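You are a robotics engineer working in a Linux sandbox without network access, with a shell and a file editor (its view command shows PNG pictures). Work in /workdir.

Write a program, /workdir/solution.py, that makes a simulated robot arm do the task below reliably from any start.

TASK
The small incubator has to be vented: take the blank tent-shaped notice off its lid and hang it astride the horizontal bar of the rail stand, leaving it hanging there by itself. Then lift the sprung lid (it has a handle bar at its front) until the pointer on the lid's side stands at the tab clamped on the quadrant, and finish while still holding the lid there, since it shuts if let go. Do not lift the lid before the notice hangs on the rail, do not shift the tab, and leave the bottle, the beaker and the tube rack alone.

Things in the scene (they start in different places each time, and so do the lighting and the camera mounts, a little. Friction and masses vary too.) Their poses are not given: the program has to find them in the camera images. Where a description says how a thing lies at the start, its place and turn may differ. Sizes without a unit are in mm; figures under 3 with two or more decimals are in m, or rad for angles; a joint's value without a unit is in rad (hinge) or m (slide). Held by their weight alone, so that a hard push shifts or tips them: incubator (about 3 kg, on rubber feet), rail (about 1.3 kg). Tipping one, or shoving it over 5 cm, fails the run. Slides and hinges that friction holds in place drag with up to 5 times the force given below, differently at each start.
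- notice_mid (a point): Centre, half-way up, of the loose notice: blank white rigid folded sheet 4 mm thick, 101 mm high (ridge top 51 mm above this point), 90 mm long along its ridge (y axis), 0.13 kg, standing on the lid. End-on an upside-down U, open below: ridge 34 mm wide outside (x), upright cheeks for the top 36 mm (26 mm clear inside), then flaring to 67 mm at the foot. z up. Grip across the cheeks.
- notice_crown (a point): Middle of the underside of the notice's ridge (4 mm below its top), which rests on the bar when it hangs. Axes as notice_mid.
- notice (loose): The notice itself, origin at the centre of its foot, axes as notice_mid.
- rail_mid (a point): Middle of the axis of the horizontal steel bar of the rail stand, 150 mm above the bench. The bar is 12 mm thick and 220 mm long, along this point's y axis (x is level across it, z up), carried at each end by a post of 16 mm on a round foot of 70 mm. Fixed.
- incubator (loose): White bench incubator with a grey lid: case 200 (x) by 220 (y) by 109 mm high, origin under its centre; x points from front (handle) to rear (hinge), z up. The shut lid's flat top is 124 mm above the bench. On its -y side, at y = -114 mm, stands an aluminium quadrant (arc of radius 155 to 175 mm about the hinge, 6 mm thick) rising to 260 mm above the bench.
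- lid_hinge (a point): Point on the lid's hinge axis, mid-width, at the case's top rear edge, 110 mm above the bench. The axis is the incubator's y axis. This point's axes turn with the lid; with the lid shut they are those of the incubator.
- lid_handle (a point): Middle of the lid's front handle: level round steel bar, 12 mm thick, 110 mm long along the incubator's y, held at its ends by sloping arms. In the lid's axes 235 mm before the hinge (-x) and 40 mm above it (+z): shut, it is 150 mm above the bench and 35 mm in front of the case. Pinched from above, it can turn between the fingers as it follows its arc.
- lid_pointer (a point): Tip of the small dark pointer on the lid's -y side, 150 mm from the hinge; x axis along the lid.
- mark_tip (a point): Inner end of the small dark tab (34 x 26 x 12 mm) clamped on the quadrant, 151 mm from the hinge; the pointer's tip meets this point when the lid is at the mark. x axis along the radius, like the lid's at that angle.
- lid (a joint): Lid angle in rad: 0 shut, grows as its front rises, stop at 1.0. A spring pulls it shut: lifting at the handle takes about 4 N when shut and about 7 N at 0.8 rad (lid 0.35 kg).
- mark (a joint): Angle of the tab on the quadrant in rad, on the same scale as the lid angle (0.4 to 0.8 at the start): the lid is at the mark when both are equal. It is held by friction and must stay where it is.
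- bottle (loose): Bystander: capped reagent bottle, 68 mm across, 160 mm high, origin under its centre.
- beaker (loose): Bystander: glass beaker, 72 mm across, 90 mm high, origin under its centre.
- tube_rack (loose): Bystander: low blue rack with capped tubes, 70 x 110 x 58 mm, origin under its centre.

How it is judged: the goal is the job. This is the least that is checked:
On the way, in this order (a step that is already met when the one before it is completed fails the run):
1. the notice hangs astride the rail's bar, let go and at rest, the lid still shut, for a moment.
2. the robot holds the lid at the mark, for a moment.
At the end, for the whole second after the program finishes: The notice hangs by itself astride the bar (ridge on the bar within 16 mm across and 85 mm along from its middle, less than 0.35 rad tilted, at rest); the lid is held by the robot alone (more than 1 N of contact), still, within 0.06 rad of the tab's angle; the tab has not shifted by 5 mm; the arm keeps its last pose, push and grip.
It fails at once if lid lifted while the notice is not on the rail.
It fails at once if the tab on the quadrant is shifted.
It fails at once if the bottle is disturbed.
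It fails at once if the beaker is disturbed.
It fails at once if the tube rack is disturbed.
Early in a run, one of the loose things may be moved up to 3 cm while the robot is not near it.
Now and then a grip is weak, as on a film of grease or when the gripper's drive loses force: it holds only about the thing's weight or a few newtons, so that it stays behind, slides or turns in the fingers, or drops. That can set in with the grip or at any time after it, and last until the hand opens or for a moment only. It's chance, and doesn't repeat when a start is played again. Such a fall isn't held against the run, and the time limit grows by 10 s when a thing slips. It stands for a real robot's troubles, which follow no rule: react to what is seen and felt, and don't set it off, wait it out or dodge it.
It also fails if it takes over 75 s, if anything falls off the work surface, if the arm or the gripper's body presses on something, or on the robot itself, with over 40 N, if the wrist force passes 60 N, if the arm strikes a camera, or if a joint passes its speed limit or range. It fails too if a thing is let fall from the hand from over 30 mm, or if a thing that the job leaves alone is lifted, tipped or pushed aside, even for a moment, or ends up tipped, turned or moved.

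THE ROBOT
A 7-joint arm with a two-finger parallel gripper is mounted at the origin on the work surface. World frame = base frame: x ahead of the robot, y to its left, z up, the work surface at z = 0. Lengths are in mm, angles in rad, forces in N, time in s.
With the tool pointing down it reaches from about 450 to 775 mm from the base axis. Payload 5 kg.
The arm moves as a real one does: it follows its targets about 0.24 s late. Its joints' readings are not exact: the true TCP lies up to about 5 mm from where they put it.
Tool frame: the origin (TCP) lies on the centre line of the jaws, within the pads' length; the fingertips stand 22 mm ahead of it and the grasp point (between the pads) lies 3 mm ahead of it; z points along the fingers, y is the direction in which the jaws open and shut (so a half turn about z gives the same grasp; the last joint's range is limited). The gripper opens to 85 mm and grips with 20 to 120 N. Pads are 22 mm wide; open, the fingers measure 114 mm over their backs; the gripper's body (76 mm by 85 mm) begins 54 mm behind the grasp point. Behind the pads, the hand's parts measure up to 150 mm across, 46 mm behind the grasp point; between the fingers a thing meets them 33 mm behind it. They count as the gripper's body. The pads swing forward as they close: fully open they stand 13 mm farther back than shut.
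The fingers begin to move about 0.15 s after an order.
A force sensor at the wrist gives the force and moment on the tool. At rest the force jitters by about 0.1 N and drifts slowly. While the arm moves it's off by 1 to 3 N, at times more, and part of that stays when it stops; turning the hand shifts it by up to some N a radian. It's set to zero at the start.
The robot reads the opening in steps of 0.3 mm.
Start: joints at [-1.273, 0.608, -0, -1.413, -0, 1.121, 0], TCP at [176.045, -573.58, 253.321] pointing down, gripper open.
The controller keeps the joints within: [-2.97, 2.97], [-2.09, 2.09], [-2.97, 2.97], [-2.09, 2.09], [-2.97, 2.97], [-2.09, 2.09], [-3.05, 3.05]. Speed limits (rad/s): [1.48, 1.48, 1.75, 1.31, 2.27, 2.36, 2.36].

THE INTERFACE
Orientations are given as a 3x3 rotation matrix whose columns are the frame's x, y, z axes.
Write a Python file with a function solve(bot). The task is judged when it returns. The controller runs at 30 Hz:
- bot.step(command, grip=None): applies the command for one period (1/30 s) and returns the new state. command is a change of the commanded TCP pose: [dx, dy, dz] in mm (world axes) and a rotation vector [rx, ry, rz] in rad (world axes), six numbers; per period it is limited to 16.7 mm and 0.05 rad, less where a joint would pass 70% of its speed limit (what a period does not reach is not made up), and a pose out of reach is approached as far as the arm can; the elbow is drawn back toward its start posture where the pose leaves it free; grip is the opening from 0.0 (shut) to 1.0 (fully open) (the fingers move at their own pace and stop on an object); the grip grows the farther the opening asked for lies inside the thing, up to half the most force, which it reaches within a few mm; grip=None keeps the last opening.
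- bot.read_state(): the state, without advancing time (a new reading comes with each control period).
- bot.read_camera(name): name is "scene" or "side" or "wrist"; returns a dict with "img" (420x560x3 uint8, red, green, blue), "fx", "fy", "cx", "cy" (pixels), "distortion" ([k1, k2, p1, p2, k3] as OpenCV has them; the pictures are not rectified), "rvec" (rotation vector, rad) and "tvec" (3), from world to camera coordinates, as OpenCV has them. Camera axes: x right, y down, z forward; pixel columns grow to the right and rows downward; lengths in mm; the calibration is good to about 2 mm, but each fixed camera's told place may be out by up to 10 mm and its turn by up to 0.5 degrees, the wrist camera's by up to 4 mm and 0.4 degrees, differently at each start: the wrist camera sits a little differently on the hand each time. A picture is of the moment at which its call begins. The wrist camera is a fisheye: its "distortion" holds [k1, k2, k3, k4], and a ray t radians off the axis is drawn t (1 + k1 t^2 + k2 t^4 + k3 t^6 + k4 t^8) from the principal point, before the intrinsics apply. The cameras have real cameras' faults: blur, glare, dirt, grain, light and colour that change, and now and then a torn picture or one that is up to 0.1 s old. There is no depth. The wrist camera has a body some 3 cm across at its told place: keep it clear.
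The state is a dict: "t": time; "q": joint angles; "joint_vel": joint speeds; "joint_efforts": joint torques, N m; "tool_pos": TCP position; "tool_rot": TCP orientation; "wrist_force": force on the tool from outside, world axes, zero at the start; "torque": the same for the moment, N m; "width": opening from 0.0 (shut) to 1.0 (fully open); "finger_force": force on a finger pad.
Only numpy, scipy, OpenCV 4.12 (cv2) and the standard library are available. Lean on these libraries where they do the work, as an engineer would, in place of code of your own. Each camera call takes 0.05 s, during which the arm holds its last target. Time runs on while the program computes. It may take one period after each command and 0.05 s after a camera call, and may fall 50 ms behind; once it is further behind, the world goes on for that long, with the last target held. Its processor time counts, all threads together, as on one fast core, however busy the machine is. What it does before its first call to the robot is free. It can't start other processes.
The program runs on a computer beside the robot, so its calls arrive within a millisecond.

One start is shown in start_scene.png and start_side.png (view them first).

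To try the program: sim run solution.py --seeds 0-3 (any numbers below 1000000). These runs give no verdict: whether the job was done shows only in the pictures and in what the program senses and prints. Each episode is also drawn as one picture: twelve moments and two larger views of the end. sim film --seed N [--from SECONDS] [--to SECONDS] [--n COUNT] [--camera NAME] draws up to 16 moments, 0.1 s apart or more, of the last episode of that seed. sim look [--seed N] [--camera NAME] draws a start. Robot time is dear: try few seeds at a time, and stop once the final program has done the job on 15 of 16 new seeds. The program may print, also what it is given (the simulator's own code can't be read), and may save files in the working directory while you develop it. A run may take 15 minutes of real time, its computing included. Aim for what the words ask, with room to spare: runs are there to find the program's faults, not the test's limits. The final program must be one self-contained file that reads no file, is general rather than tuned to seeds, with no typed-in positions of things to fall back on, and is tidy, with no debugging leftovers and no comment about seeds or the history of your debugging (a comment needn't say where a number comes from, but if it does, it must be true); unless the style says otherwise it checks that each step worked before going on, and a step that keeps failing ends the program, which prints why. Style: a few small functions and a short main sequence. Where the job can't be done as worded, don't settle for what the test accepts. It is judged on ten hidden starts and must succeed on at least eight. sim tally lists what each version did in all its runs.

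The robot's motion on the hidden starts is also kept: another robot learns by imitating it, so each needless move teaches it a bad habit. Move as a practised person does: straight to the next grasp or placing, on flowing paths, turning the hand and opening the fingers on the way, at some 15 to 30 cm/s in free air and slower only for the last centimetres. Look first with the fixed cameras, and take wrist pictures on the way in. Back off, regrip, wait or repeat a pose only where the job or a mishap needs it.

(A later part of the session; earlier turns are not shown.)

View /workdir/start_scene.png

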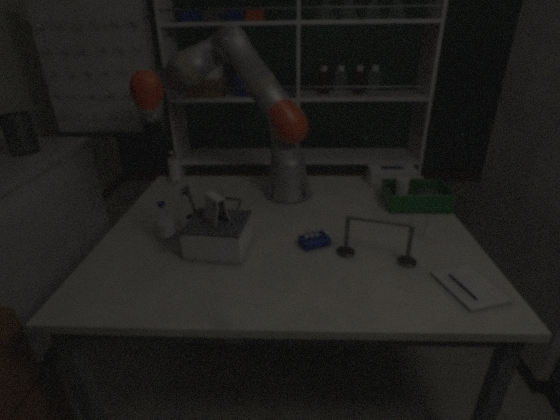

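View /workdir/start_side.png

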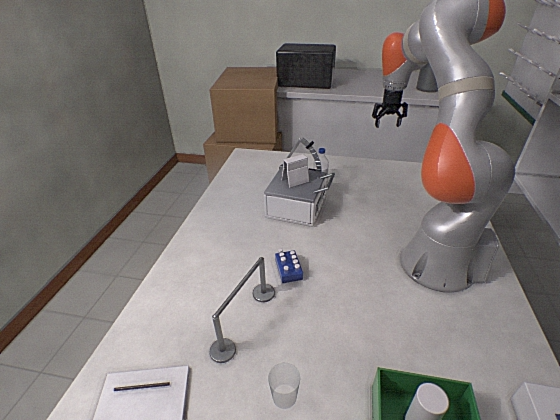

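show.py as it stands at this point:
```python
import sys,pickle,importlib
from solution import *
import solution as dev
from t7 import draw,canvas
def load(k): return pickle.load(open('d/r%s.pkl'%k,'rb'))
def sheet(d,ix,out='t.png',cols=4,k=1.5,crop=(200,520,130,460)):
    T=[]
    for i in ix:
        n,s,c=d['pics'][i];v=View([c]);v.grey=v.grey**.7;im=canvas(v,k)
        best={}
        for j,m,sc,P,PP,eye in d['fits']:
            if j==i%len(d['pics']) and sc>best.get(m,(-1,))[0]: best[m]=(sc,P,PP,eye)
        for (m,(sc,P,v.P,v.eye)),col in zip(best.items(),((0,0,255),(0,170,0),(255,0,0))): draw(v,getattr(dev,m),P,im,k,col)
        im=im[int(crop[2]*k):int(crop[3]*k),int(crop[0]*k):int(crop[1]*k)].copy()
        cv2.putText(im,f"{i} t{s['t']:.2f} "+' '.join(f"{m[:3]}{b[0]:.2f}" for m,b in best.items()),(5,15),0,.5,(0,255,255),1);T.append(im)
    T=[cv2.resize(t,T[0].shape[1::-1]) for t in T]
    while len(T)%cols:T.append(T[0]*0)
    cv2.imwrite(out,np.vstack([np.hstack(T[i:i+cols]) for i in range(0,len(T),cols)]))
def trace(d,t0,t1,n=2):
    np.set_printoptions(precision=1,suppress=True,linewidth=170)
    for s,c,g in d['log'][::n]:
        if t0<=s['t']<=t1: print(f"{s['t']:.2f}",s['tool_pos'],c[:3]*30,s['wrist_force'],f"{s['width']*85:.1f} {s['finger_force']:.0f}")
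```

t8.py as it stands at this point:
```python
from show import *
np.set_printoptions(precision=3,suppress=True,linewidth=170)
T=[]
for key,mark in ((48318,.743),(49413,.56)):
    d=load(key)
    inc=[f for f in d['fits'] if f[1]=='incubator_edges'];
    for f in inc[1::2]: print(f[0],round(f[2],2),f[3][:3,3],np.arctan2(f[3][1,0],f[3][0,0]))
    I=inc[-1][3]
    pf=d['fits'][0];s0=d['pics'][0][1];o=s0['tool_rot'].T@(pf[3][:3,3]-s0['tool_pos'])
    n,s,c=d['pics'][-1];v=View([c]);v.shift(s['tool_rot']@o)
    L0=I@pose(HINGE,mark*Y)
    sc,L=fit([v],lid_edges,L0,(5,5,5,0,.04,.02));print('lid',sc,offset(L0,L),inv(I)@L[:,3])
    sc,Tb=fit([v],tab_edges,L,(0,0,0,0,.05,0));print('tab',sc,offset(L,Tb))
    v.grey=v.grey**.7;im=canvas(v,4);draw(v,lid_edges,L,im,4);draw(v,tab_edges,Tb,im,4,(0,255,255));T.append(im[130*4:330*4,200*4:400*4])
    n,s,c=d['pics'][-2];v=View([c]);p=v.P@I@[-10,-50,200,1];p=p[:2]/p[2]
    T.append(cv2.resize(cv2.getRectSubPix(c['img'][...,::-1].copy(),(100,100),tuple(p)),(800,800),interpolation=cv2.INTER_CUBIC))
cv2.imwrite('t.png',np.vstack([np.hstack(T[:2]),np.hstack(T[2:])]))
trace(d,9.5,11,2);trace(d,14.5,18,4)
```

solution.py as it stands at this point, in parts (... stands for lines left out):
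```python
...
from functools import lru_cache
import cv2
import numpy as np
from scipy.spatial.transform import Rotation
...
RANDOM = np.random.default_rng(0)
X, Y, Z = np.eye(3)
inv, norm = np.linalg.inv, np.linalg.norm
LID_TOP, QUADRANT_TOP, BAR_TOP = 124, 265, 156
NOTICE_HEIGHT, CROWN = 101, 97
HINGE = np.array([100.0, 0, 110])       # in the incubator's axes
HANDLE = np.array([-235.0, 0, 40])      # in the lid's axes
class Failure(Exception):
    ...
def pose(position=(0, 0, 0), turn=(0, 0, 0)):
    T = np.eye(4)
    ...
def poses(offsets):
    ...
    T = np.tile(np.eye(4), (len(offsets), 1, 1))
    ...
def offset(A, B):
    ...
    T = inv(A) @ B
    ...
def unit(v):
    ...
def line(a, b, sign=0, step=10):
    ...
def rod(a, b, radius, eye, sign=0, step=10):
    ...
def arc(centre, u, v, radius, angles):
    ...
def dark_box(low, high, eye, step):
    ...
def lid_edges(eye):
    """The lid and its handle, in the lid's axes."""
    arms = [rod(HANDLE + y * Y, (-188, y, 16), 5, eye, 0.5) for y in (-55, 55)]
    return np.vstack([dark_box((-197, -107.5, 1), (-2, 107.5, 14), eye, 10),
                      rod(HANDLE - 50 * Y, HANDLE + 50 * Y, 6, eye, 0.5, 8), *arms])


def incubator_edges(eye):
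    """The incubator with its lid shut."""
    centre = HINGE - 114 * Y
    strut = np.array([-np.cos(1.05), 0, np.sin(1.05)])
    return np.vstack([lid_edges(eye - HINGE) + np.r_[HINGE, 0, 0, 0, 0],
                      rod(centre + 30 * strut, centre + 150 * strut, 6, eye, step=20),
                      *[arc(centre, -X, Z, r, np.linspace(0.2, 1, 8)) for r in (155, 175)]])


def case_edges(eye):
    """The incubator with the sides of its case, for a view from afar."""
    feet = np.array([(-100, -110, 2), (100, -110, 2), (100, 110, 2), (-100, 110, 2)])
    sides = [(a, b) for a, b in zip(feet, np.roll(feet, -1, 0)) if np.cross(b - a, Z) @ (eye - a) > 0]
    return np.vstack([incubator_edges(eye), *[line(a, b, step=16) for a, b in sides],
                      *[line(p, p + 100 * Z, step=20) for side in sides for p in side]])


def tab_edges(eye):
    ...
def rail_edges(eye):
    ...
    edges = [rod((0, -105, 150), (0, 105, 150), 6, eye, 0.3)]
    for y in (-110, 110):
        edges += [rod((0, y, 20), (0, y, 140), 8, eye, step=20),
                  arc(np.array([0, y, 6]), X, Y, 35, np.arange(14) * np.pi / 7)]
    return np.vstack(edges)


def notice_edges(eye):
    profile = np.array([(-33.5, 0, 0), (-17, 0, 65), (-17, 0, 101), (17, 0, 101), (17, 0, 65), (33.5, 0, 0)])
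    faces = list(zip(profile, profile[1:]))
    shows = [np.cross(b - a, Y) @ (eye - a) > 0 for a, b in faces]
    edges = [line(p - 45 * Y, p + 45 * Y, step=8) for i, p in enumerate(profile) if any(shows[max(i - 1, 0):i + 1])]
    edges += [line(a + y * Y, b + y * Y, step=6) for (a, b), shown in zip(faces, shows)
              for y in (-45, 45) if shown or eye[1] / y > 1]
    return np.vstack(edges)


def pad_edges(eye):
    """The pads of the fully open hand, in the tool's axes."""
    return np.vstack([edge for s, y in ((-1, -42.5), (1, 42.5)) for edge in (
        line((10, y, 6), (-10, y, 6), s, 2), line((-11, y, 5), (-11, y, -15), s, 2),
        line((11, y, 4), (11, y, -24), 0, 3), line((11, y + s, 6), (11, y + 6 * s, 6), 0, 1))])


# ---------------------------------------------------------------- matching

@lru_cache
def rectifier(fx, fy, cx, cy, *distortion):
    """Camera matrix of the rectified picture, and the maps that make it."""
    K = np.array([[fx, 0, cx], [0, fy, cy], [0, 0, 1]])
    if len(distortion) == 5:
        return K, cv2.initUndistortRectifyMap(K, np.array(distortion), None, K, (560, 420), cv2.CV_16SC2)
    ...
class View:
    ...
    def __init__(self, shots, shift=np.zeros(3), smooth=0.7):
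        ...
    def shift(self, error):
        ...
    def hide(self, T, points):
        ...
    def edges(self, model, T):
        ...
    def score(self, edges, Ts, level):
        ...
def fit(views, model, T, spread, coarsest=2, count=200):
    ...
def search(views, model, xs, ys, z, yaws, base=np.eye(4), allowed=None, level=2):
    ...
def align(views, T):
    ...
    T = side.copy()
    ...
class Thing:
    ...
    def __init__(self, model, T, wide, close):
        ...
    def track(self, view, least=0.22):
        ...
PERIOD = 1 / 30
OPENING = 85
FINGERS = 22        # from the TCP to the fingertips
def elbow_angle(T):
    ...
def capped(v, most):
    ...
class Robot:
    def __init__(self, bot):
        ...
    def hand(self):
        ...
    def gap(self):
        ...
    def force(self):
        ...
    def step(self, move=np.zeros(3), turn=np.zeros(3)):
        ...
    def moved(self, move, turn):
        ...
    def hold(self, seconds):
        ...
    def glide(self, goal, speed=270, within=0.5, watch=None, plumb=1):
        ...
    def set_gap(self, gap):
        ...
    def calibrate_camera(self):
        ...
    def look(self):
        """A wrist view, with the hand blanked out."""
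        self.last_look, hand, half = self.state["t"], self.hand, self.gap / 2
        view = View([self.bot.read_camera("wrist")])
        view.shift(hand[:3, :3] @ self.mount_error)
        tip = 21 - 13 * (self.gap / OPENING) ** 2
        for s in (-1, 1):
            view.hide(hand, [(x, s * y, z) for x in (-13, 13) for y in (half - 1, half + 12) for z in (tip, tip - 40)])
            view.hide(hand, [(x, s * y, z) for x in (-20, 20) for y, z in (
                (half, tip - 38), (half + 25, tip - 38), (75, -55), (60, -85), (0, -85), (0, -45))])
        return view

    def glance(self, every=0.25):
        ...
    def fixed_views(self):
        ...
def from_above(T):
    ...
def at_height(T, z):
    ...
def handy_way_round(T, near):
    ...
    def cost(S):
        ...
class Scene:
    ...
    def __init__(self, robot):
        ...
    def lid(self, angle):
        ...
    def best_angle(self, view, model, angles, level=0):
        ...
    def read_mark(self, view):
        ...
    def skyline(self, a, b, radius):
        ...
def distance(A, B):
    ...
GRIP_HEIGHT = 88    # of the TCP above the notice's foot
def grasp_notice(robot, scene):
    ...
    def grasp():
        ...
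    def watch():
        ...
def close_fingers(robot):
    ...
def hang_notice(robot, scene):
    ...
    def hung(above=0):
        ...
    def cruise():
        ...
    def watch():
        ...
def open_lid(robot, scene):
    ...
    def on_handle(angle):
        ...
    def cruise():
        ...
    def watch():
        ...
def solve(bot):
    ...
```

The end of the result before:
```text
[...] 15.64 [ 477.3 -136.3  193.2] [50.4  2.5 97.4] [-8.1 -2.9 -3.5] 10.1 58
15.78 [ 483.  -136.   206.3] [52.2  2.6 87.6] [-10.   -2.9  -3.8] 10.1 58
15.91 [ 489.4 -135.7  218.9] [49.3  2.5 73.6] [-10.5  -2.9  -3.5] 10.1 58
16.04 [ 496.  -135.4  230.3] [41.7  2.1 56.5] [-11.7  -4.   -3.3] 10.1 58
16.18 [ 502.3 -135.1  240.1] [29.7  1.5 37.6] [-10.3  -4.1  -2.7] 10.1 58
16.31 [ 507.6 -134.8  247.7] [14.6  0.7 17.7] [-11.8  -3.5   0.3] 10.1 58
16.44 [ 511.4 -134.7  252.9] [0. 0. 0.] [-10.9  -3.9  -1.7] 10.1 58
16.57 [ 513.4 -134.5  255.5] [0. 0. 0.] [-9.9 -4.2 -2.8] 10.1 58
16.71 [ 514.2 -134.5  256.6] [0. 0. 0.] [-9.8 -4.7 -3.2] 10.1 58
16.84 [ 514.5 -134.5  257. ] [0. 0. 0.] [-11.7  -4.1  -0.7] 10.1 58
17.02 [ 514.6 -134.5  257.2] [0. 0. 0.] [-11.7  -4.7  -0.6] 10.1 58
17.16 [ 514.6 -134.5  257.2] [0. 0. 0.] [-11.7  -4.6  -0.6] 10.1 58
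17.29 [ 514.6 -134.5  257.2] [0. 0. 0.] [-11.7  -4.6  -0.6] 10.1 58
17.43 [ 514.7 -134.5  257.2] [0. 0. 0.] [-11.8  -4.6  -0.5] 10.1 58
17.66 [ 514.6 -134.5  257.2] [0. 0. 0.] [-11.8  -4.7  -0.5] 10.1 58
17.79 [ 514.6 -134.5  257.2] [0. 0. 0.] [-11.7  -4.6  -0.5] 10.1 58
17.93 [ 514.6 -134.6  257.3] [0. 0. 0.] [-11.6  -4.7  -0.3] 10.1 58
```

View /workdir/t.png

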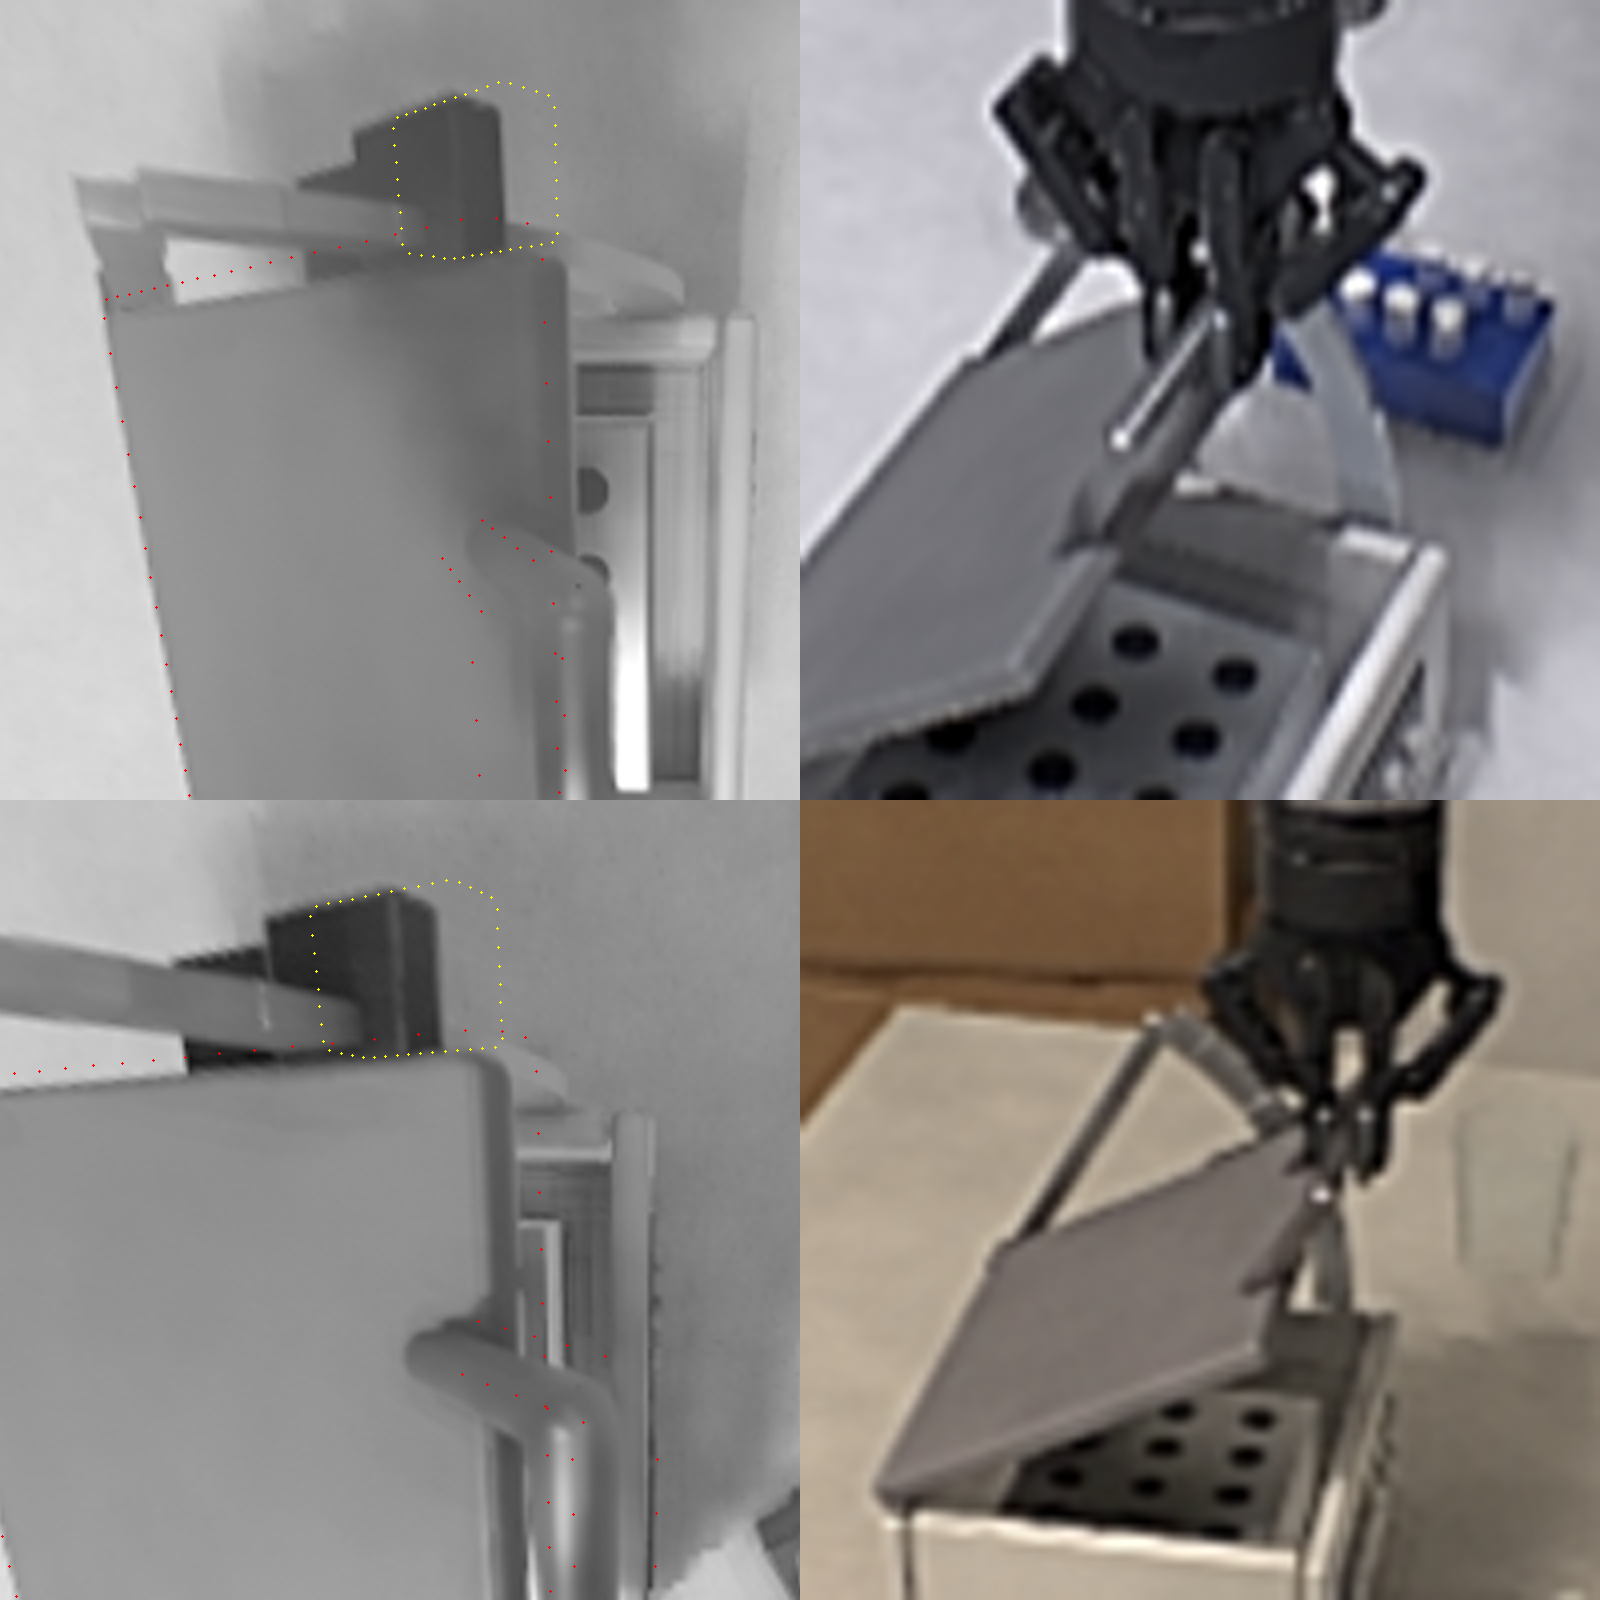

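```bash
cd /workdir; python3 - <<'E'
s=open('part1.py').read()
a=s.index("def notice_edges");b=s.index("def pad_edges")
s=s[:a]+'''def notice_edges(eye):
    profile = np.array([(-33.5, 0, 0), (-17, 0, 65), (-17, 0, 101), (17, 0, 101), (17, 0, 65), (33.5, 0, 0)])
    faces = list(zip(profile, profile[1:]))
    shows = [np.cross(b - a, Y) @ (eye - a) > 0 for a, b in faces]
    edges = [line(p - 45 * Y, p + 45 * Y, step=8) for i, p in enumerate(profile) if any(shows[max(i - 1, 0):i + 1])]
    for (a, b), shown in zip(faces, shows):
        for end in (-45 * Y, 45 * Y):
            facing = (eye - end) @ end > 0
            if shown or facing:
                edges.append(line(a + end, b + end, step=6 if a[2] != b[2] else 3))
            if facing and a[2] != b[2]:
                inward = -4 * np.sign(a[0]) * X
                edges.append(line(a + end + inward, b + end + inward, step=6))
    edges = np.vstack(edges)
    rays = eye - edges[:, :3]
    at_ridge = edges[:, :3] + rays * (NOTICE_HEIGHT - edges[:, 2:3]) / np.maximum(rays[:, 2:], 1e-6)
    return edges[(abs(at_ridge[:, :2]) > (16.9, 44.9)).any(1)]


'''+s[b:]
open('part1.py','w').write(s)
s=open('part2.py').read()
s=s.replace("        return view\n","        view.hide(hand, [(x, y, z) for x in (-17, 17) for y in (-35, 35) for z in (-30, -85)])\n        return view\n")
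open('part2.py','w').write(s)
E
cat part1.py part2.py > solution.py
cat >> show.py <<'E'
class FB:
    def __init__(s,st,c): s.st,s.c=st,c
    def read_state(s): return s.st
    def read_camera(s,n): return s.c
def replay(d,i):
    pf=d['fits'][0];s0=d['pics'][0][1];o=s0['tool_rot'].T@(pf[3][:3,3]-s0['tool_pos'])
    n,s,c=d['pics'][i];r=Robot(FB(s,c));r.mount_error=o;return r,r.look()
E
cat > t8.py <<'E'
from show import *
np.set_printoptions(precision=3,suppress=True,linewidth=170)
T=[]
def held_lid(e): return lid_edges(e+HANDLE)-np.r_[HANDLE,0,0,0,0]
for key,mark in ((48318,.743),(49413,.526)):
    d=load(key)
    held=inv(from_above(pose(88*Z)))
    for i,p in enumerate(d['pics']):
        if p[1]['finger_force']>20 and p[1]['width']>.3 and i%2:
            r,v=replay(d,i);sc,N=fit([v],notice_edges,r.hand@held,(.5,4,7,.06,0,0));print(i,round(sc,2),offset(r.hand@held,N))
    I=[f for f in d['fits'] if f[1]=='incubator_edges'][-1][3]
    r,v=replay(d,-1)
    L0=I@pose(HINGE,mark*Y)@pose(HANDLE,-mark*Y)
    for _ in range(3):
        sc,L=fit([v],held_lid,L0@pose(turn=mark*Y),(3,2,3,0,.02,.005),2);Lh=L@pose(-HANDLE);print('lid',sc,'bar',offset(L0,L),'hinge',offset(I@pose(HINGE),Lh))
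    sc,Tb=fit([v],tab_edges,Lh,(1,1,1,0,.02,0));print('tab',sc,offset(Lh,Tb),inv(Lh)@Tb@[-151,-120,0,1])
    for z in range(-4,12,2):
        m=lambda e:dark_box((-150,-130,z-1),(-115,-107,z+1),e,2)
        print(z,round(v.score(v.edges(m,Lh),Lh[None],0)[0],2),end='; ')
    v.grey=v.grey**.7;im=canvas(v,4);draw(v,held_lid,L,im,4);draw(v,tab_edges,Tb,im,4,(0,255,255));draw(v,lambda e:dark_box((-150,-130,-2),(-115,-107,2),e,2),Lh,im,4,(0,255,0));T.append(im[130*4:400*4,200*4:400*4])
cv2.imwrite('t.png',np.hstack(T))
E
python3 t8.py
```

View /workdir/t.png

```text
13 0.39 [-0.515  1.036 -1.563  0.025  0.    -0.   ]
15 0.39 [-0.422  0.516 -0.715  0.022 -0.    -0.   ]
17 0.39 [-0.57  -0.234  0.325  0.018  0.    -0.   ]
19 0.36 [-0.626 -0.518 -0.683  0.016 -0.    -0.   ]
21 0.36 [-0.084  0.994 -4.286  0.016  0.     0.   ]
23 0.3 [-0.987 -0.087 -2.046  0.004 -0.    -0.   ]
25 0.36 [-0.795 -0.521 -0.866  0.003 -0.    -0.   ]
27 0.37 [-0.621  0.707 -1.628  0.021  0.     0.   ]
29 0.31 [-0.604 -0.307  0.003  0.008  0.     0.   ]
31 0.31 [-0.73   0.137 -0.298  0.02   0.     0.   ]
33 0.33 [-0.635  0.31  -0.466  0.018  0.     0.   ]
lid 0.25116143 bar [ 3.032 -1.468  9.436 -0.005  0.762 -0.014] hinge [-0.619 -4.807  6.692 -0.005  0.762 -0.014]
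lid 0.25493795 bar [  0.494  -4.456 -12.675  -0.006   0.703  -0.014] hinge [ 7.92  -7.991 -6.645 -0.006  0.703 -0.014]
lid 0.25623858 bar [  0.539  -5.139 -12.716  -0.005   0.702  -0.012] hinge [ 8.189 -8.065 -6.509 -0.005  0.702 -0.012]
tab 0.6862019 [ 2.099  3.    -1.771 -0.     0.06   0.   ] [-148.629 -117.       7.284    1.   ]
-4 0.23; -2 0.15; 0 0.06; 2 -0.01; 4 -0.08; 6 -0.06; 8 -0.02; 10 -0.04; 13 0.35 [ 0.205  1.63  -1.237  0.023 -0.     0.   ]
15 0.3 [ 0.193 -0.126  1.875  0.007  0.    -0.   ]
17 0.25 [-0.49   0.852  1.97   0.015 -0.    -0.   ]
19 0.43 [-0.122 -0.139  1.335  0.001 -0.    -0.   ]
21 0.34 [-0.161  0.091  2.921  0.012  0.     0.   ]
23 0.37 [-0.022 -0.326  2.564  0.007  0.    -0.   ]
25 0.37 [-0.018  0.344  2.191  0.011 -0.     0.   ]
lid 0.29222357 bar [-1.796  0.282 -9.364  0.001  0.487  0.002] hinge [ 3.957  0.737 -2.181  0.001  0.487  0.002]
lid 0.29049218 bar [-1.987 -0.146 -7.189  0.001  0.493  0.005] hinge [ 2.998  1.053 -0.993  0.001  0.493  0.005]
lid 0.29061264 bar [-1.857 -0.051 -6.293  0.001  0.495  0.003] hinge [ 2.782  0.714 -0.544  0.001  0.495  0.003]
tab 0.75211436 [ 2.973  1.459 -2.688  0.     0.048  0.   ] [-147.851 -118.541    4.598    1.   ]
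-4 0.35; -2 0.38; 0 0.39; 2 0.32; 4 0.31; 6 0.33; 8 0.2; 10 0.08;
```

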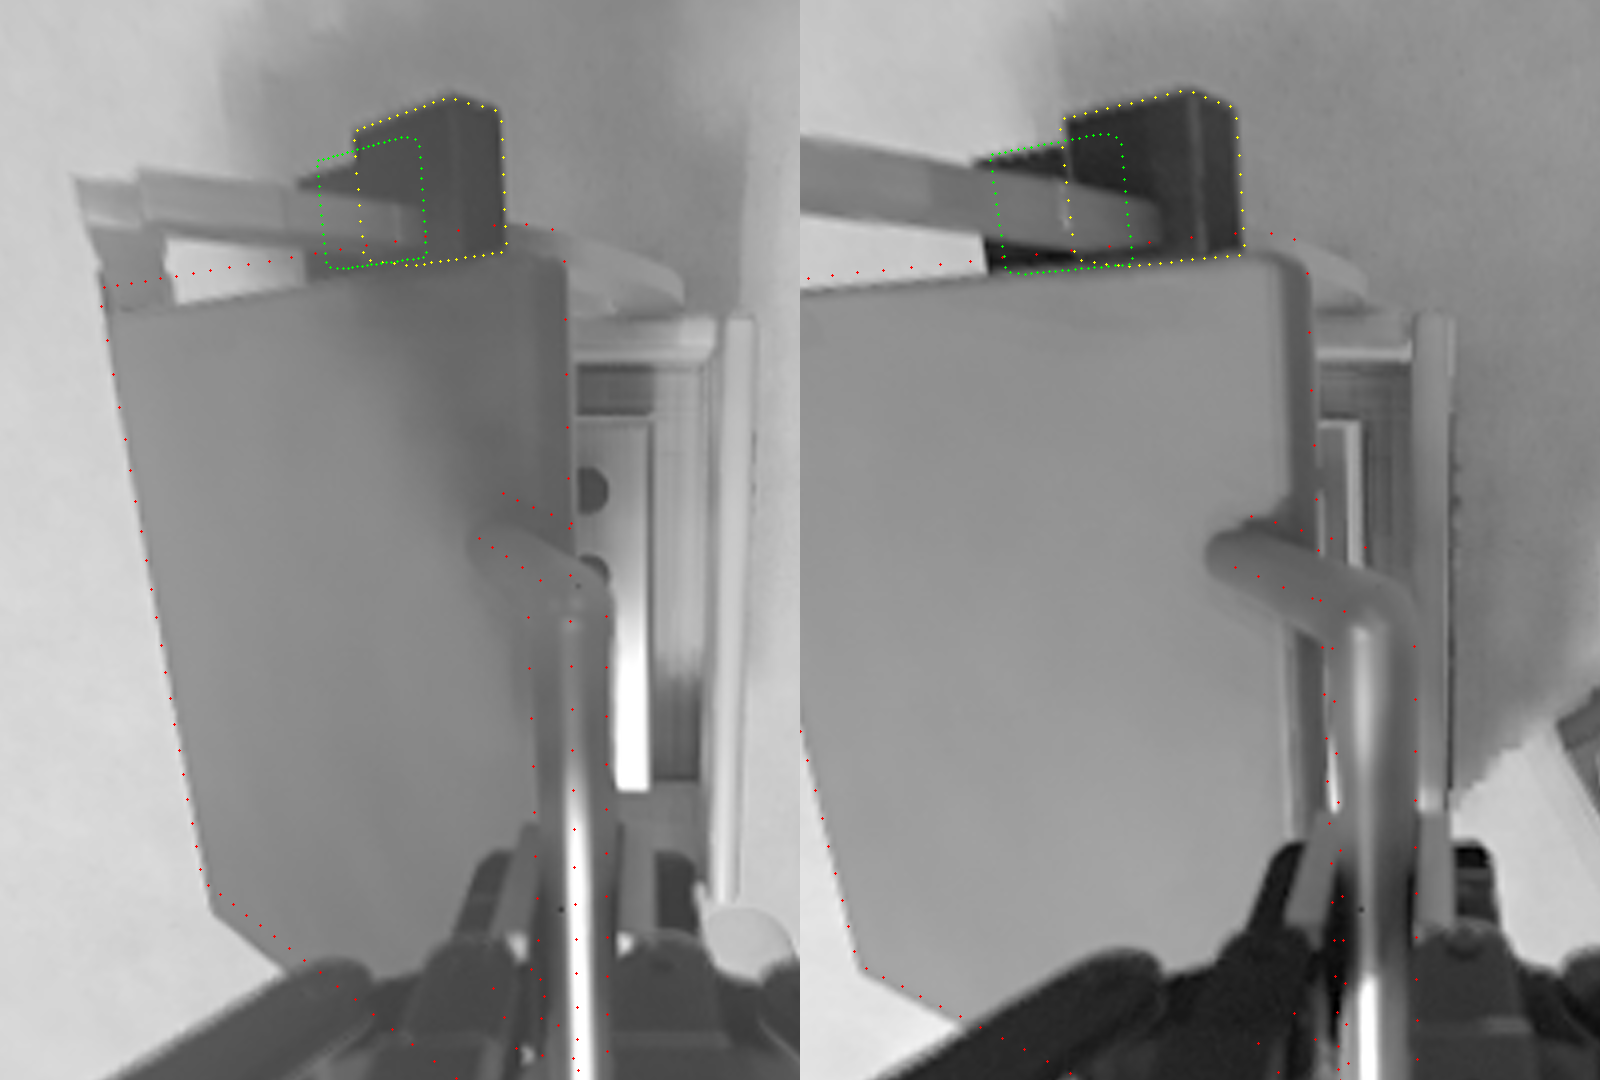

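```bash
cd /workdir; cat > t9.py <<'E'
from show import *
np.set_printoptions(precision=3,suppress=True,linewidth=170)
G=dict(x0=-197,x1=-2,y0=-103,y1=106,zb=1,ax=-186,az=15,ar=5,pr=115,py=-130,pz=0,ty0=-132,ty1=-108)
def lid(e,g=G):
    arms=[rod(HANDLE+y*Y,(g['ax'],y,g['az']),g['ar'],e,1,5) for y in(-55,55)]
    return np.vstack([dark_box((g['x0'],g['y0'],g['zb']),(g['x1'],g['y1'],14),e,8),rod(HANDLE-50*Y,HANDLE+50*Y,6,e,1,6),*arms,
       line((-g['pr'],-105,g['pz']),(-g['pr'],g['py'],g['pz']),-1,3),line((-g['pr'],g['py'],g['pz']),(-148,g['py'],g['pz']),-1,3)])
def quad(e,g=G):
    c=-114*Y;st=np.array([-np.cos(1.05),0,np.sin(1.05)])
    return np.vstack([rod(c+30*st,c+150*st,6,e,step=15),*[arc(c,-X,Z,r,np.linspace(.2,1,10)) for r in(155,175)]])
def tab(e,g=G): return dark_box((-185,g['ty0'],-6),(-151,g['ty1'],6),e,4)
def rot(m,a,e,g):
    R=pose(turn=a*Y)[:3,:3];E=m(R.T@e,g);return np.c_[E[:,:3]@R.T,E[:,3:6]@R.T,E[:,6]]
def full(e,a,m,g=G): return np.vstack([rot(lid,a,e,g),quad(e,g),rot(tab,m,e,g)])
W=[]
for key,mark,a,ix in ((48318,.74,.73,(9,10,11,39,40)),(49413,.563,.50,(11,12,28,29,32))):
    d=load(key);I=[f for f in d['fits'] if f[1]=='incubator_edges'][-1][3]
    for i in ix+(-1,): W.append([replay(d,i)[1],I@pose(HINGE),a if i<0 else 0,mark,i])
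def sc(w,g,l=0,a=None,m=None):
    return w[0].score(w[0].edges(lambda e:full(e,w[2] if a is None else a,w[3] if m is None else m,g),w[1]),w[1][None],l)[0]
for it in range(6):
    for w in W:
        s,w[1]=fit([w[0]],lambda e:full(e,w[2],w[3]),w[1],(2,2,1.5,.003,.003,.01),1)
        if w[4]<0:
            best=None
            for a in w[2]+np.arange(-.03,.031,.006):
                s,T=fit([w[0]],lambda e:full(e,a,w[3]),w[1],(2,1,2,.002,.002,.004),1,80)
                if best is None or s>best[0]: best=(s,T,a)
            s,w[1],w[2]=best;print('open',s,w[2],w[3],w[1][:3,3])
    for k in G:
        if k=='pz':continue
        c=G[k]+.5*np.arange(-7,8)
        S=[np.mean([sc(w,{**G,k:x},0 if it else 1)*(3 if w[4]<0 else 1) for w in W]) for x in c];G[k]=float(c[np.argmax(S)])
    print(G,max(S))
for k,c in (('y0',np.arange(-112,-98)),('y1',np.arange(100,113)),('pz',np.arange(-6,10))):
    print(k,c)
    for w in W[3:6]+W[-3:]: print(w[4],np.round([1000*(sc(w,{**G,k:x})-sc(w,G)) for x in c]).astype(int))
T=[]
for w in (W[5],W[-1],W[2],W[-3]):
    v=w[0];v.grey=v.grey**.7;im=canvas(v,3);draw(v,lambda e:full(e,w[2],w[3]),w[1],im,3);T.append(im[120*3:400*3,160*3:460*3])
cv2.imwrite('t.png',np.vstack([np.hstack(T[:2]),np.hstack(T[2:])]))
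E
OMP_NUM_THREADS=1 python3 t9.py
```

View /workdir/t.png

```text
open 0.22003636 0.73 0.74 [623.639 272.991 101.167]
open 0.26014504 0.47 0.563 [ 700.733 -121.535  107.838]
{'x0': -198.5, 'x1': -1.5, 'y0': -103.0, 'y1': 106.5, 'zb': 0.0, 'ax': -187.0, 'az': 16.0, 'ar': 6.0, 'pr': 115.0, 'py': -131.5, 'pz': 0, 'ty0': -132.0, 'ty1': -108.0} 0.33175912
open 0.25266528 0.73 0.74 [620.796 278.946 107.813]
open 0.29803628 0.482 0.563 [ 699.574 -121.578  109.045]
{'x0': -198.0, 'x1': -1.5, 'y0': -102.0, 'y1': 106.5, 'zb': 0.0, 'ax': -189.0, 'az': 17.0, 'ar': 6.5, 'pr': 115.0, 'py': -132.0, 'pz': 0, 'ty0': -132.0, 'ty1': -108.5} 0.4762011
open 0.27236027 0.724 0.74 [620.398 278.366 108.255]
open 0.301154 0.482 0.563 [ 699.706 -121.725  108.844]
{'x0': -198.0, 'x1': -1.5, 'y0': -101.5, 'y1': 106.5, 'zb': 0.0, 'ax': -192.5, 'az': 19.5, 'ar': 6.5, 'pr': 115.0, 'py': -132.5, 'pz': 0, 'ty0': -132.0, 'ty1': -109.0} 0.4955193
open 0.27893913 0.718 0.74 [620.678 278.041 107.23 ]
open 0.30314776 0.47 0.563 [ 700.914 -121.957  107.703]
{'x0': -198.0, 'x1': -1.5, 'y0': -101.5, 'y1': 106.5, 'zb': 0.0, 'ax': -196.0, 'az': 23.0, 'ar': 6.5, 'pr': 115.0, 'py': -132.5, 'pz': 0, 'ty0': -132.0, 'ty1': -109.0} 0.5039929
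open 0.2836746 0.718 0.74 [619.814 278.859 108.842]
open 0.30788147 0.476 0.563 [ 699.728 -121.32   108.745]
{'x0': -198.0, 'x1': -1.5, 'y0': -101.5, 'y1': 106.5, 'zb': 0.0, 'ax': -199.0, 'az': 24.0, 'ar': 6.5, 'pr': 115.0, 'py': -132.5, 'pz': 0, 'ty0': -132.0, 'ty1': -109.0} 0.50754994
open 0.28916064 0.718 0.74 [620.6   278.039 107.423]
open 0.31014544 0.476 0.563 [ 699.969 -121.609  108.714]
{'x0': -198.0, 'x1': -1.5, 'y0': -101.5, 'y1': 106.5, 'zb': 0.0, 'ax': -199.0, 'az': 23.5, 'ar': 6.5, 'pr': 115.0, 'py': -133.0, 'pz': 0, 'ty0': -132.0, 'ty1': -109.0} 0.5078299
y0 [-112 -111 -110 -109 -108 -107 -106 -105 -104 -103 -102 -101 -100  -99]
39 [ 20  19  20  23  10 -26 -52 -51 -28  -8   0  -6 -10 -12]
40 [ 16  15  13  15  26   3 -38 -64 -40 -13   0  -4  -8 -11]
-1 [ 17  15  10   4   7  -8 -27 -39 -28  -9  -1  -5  -5  -7]
29 [  0   5  11   2  -2 -10 -20 -29 -23  -9  -1  -7  -8  -9]
32 [ 30  27  26  26  19 -14 -45 -50 -26  -7   0  -4  -5  -5]
-1 [ 18  18   2  -8 -19 -46 -61 -31  -4   4   1  -4  -1  -3]
y1 [100 101 102 103 104 105 106 107 108 109 110 111 112]
39 [ 1 -1 -2 -4 -5 -5 -5  0 -1 -5 -7 -8 -9]
40 [ 1  1  1  0 -2 -3 -3  0  0  0 -2 -4 -6]
-1 [-3 -2 -1 -1 -1 -4 -6 -1 -2 -3 -4 -6 -7]
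29 [-76 -73 -66 -56 -40 -23 -10   2   0 -10 -28 -52 -73]
32 [ 0 -1 -3 -4 -4 -3 -3  0 -1 -4 -6 -7 -7]
-1 [ 2  2 -1 -3 -4 -4 -3 -1 -1 -1 -3 -5 -7]
pz [-6 -5 -4 -3 -2 -1  0  1  2  3  4  5  6  7  8  9]
39 [-5 -3 -1  1  1  0  0  0  1  1  1  1  0 -1 -3 -6]
40 [ -3   1   1   1   1   2   0  -2  -4  -5  -7  -8  -9 -11 -14 -18]
-1 [-16 -12  -8  -4  -1   0   0   0  -1  -6 -13 -16 -16 -17 -20 -20]
29 [-35 -32 -27 -20 -12  -6   0   6  12  13  10   7   6   3  -4 -14]
32 [-22 -20 -16 -12  -8  -4   0   5   9  12  14  14  13  10   7   5]
-1 [-13 -12  -9  -6  -4  -2   0   2   2   2   2  -1  -6 -12 -14 -11]
```

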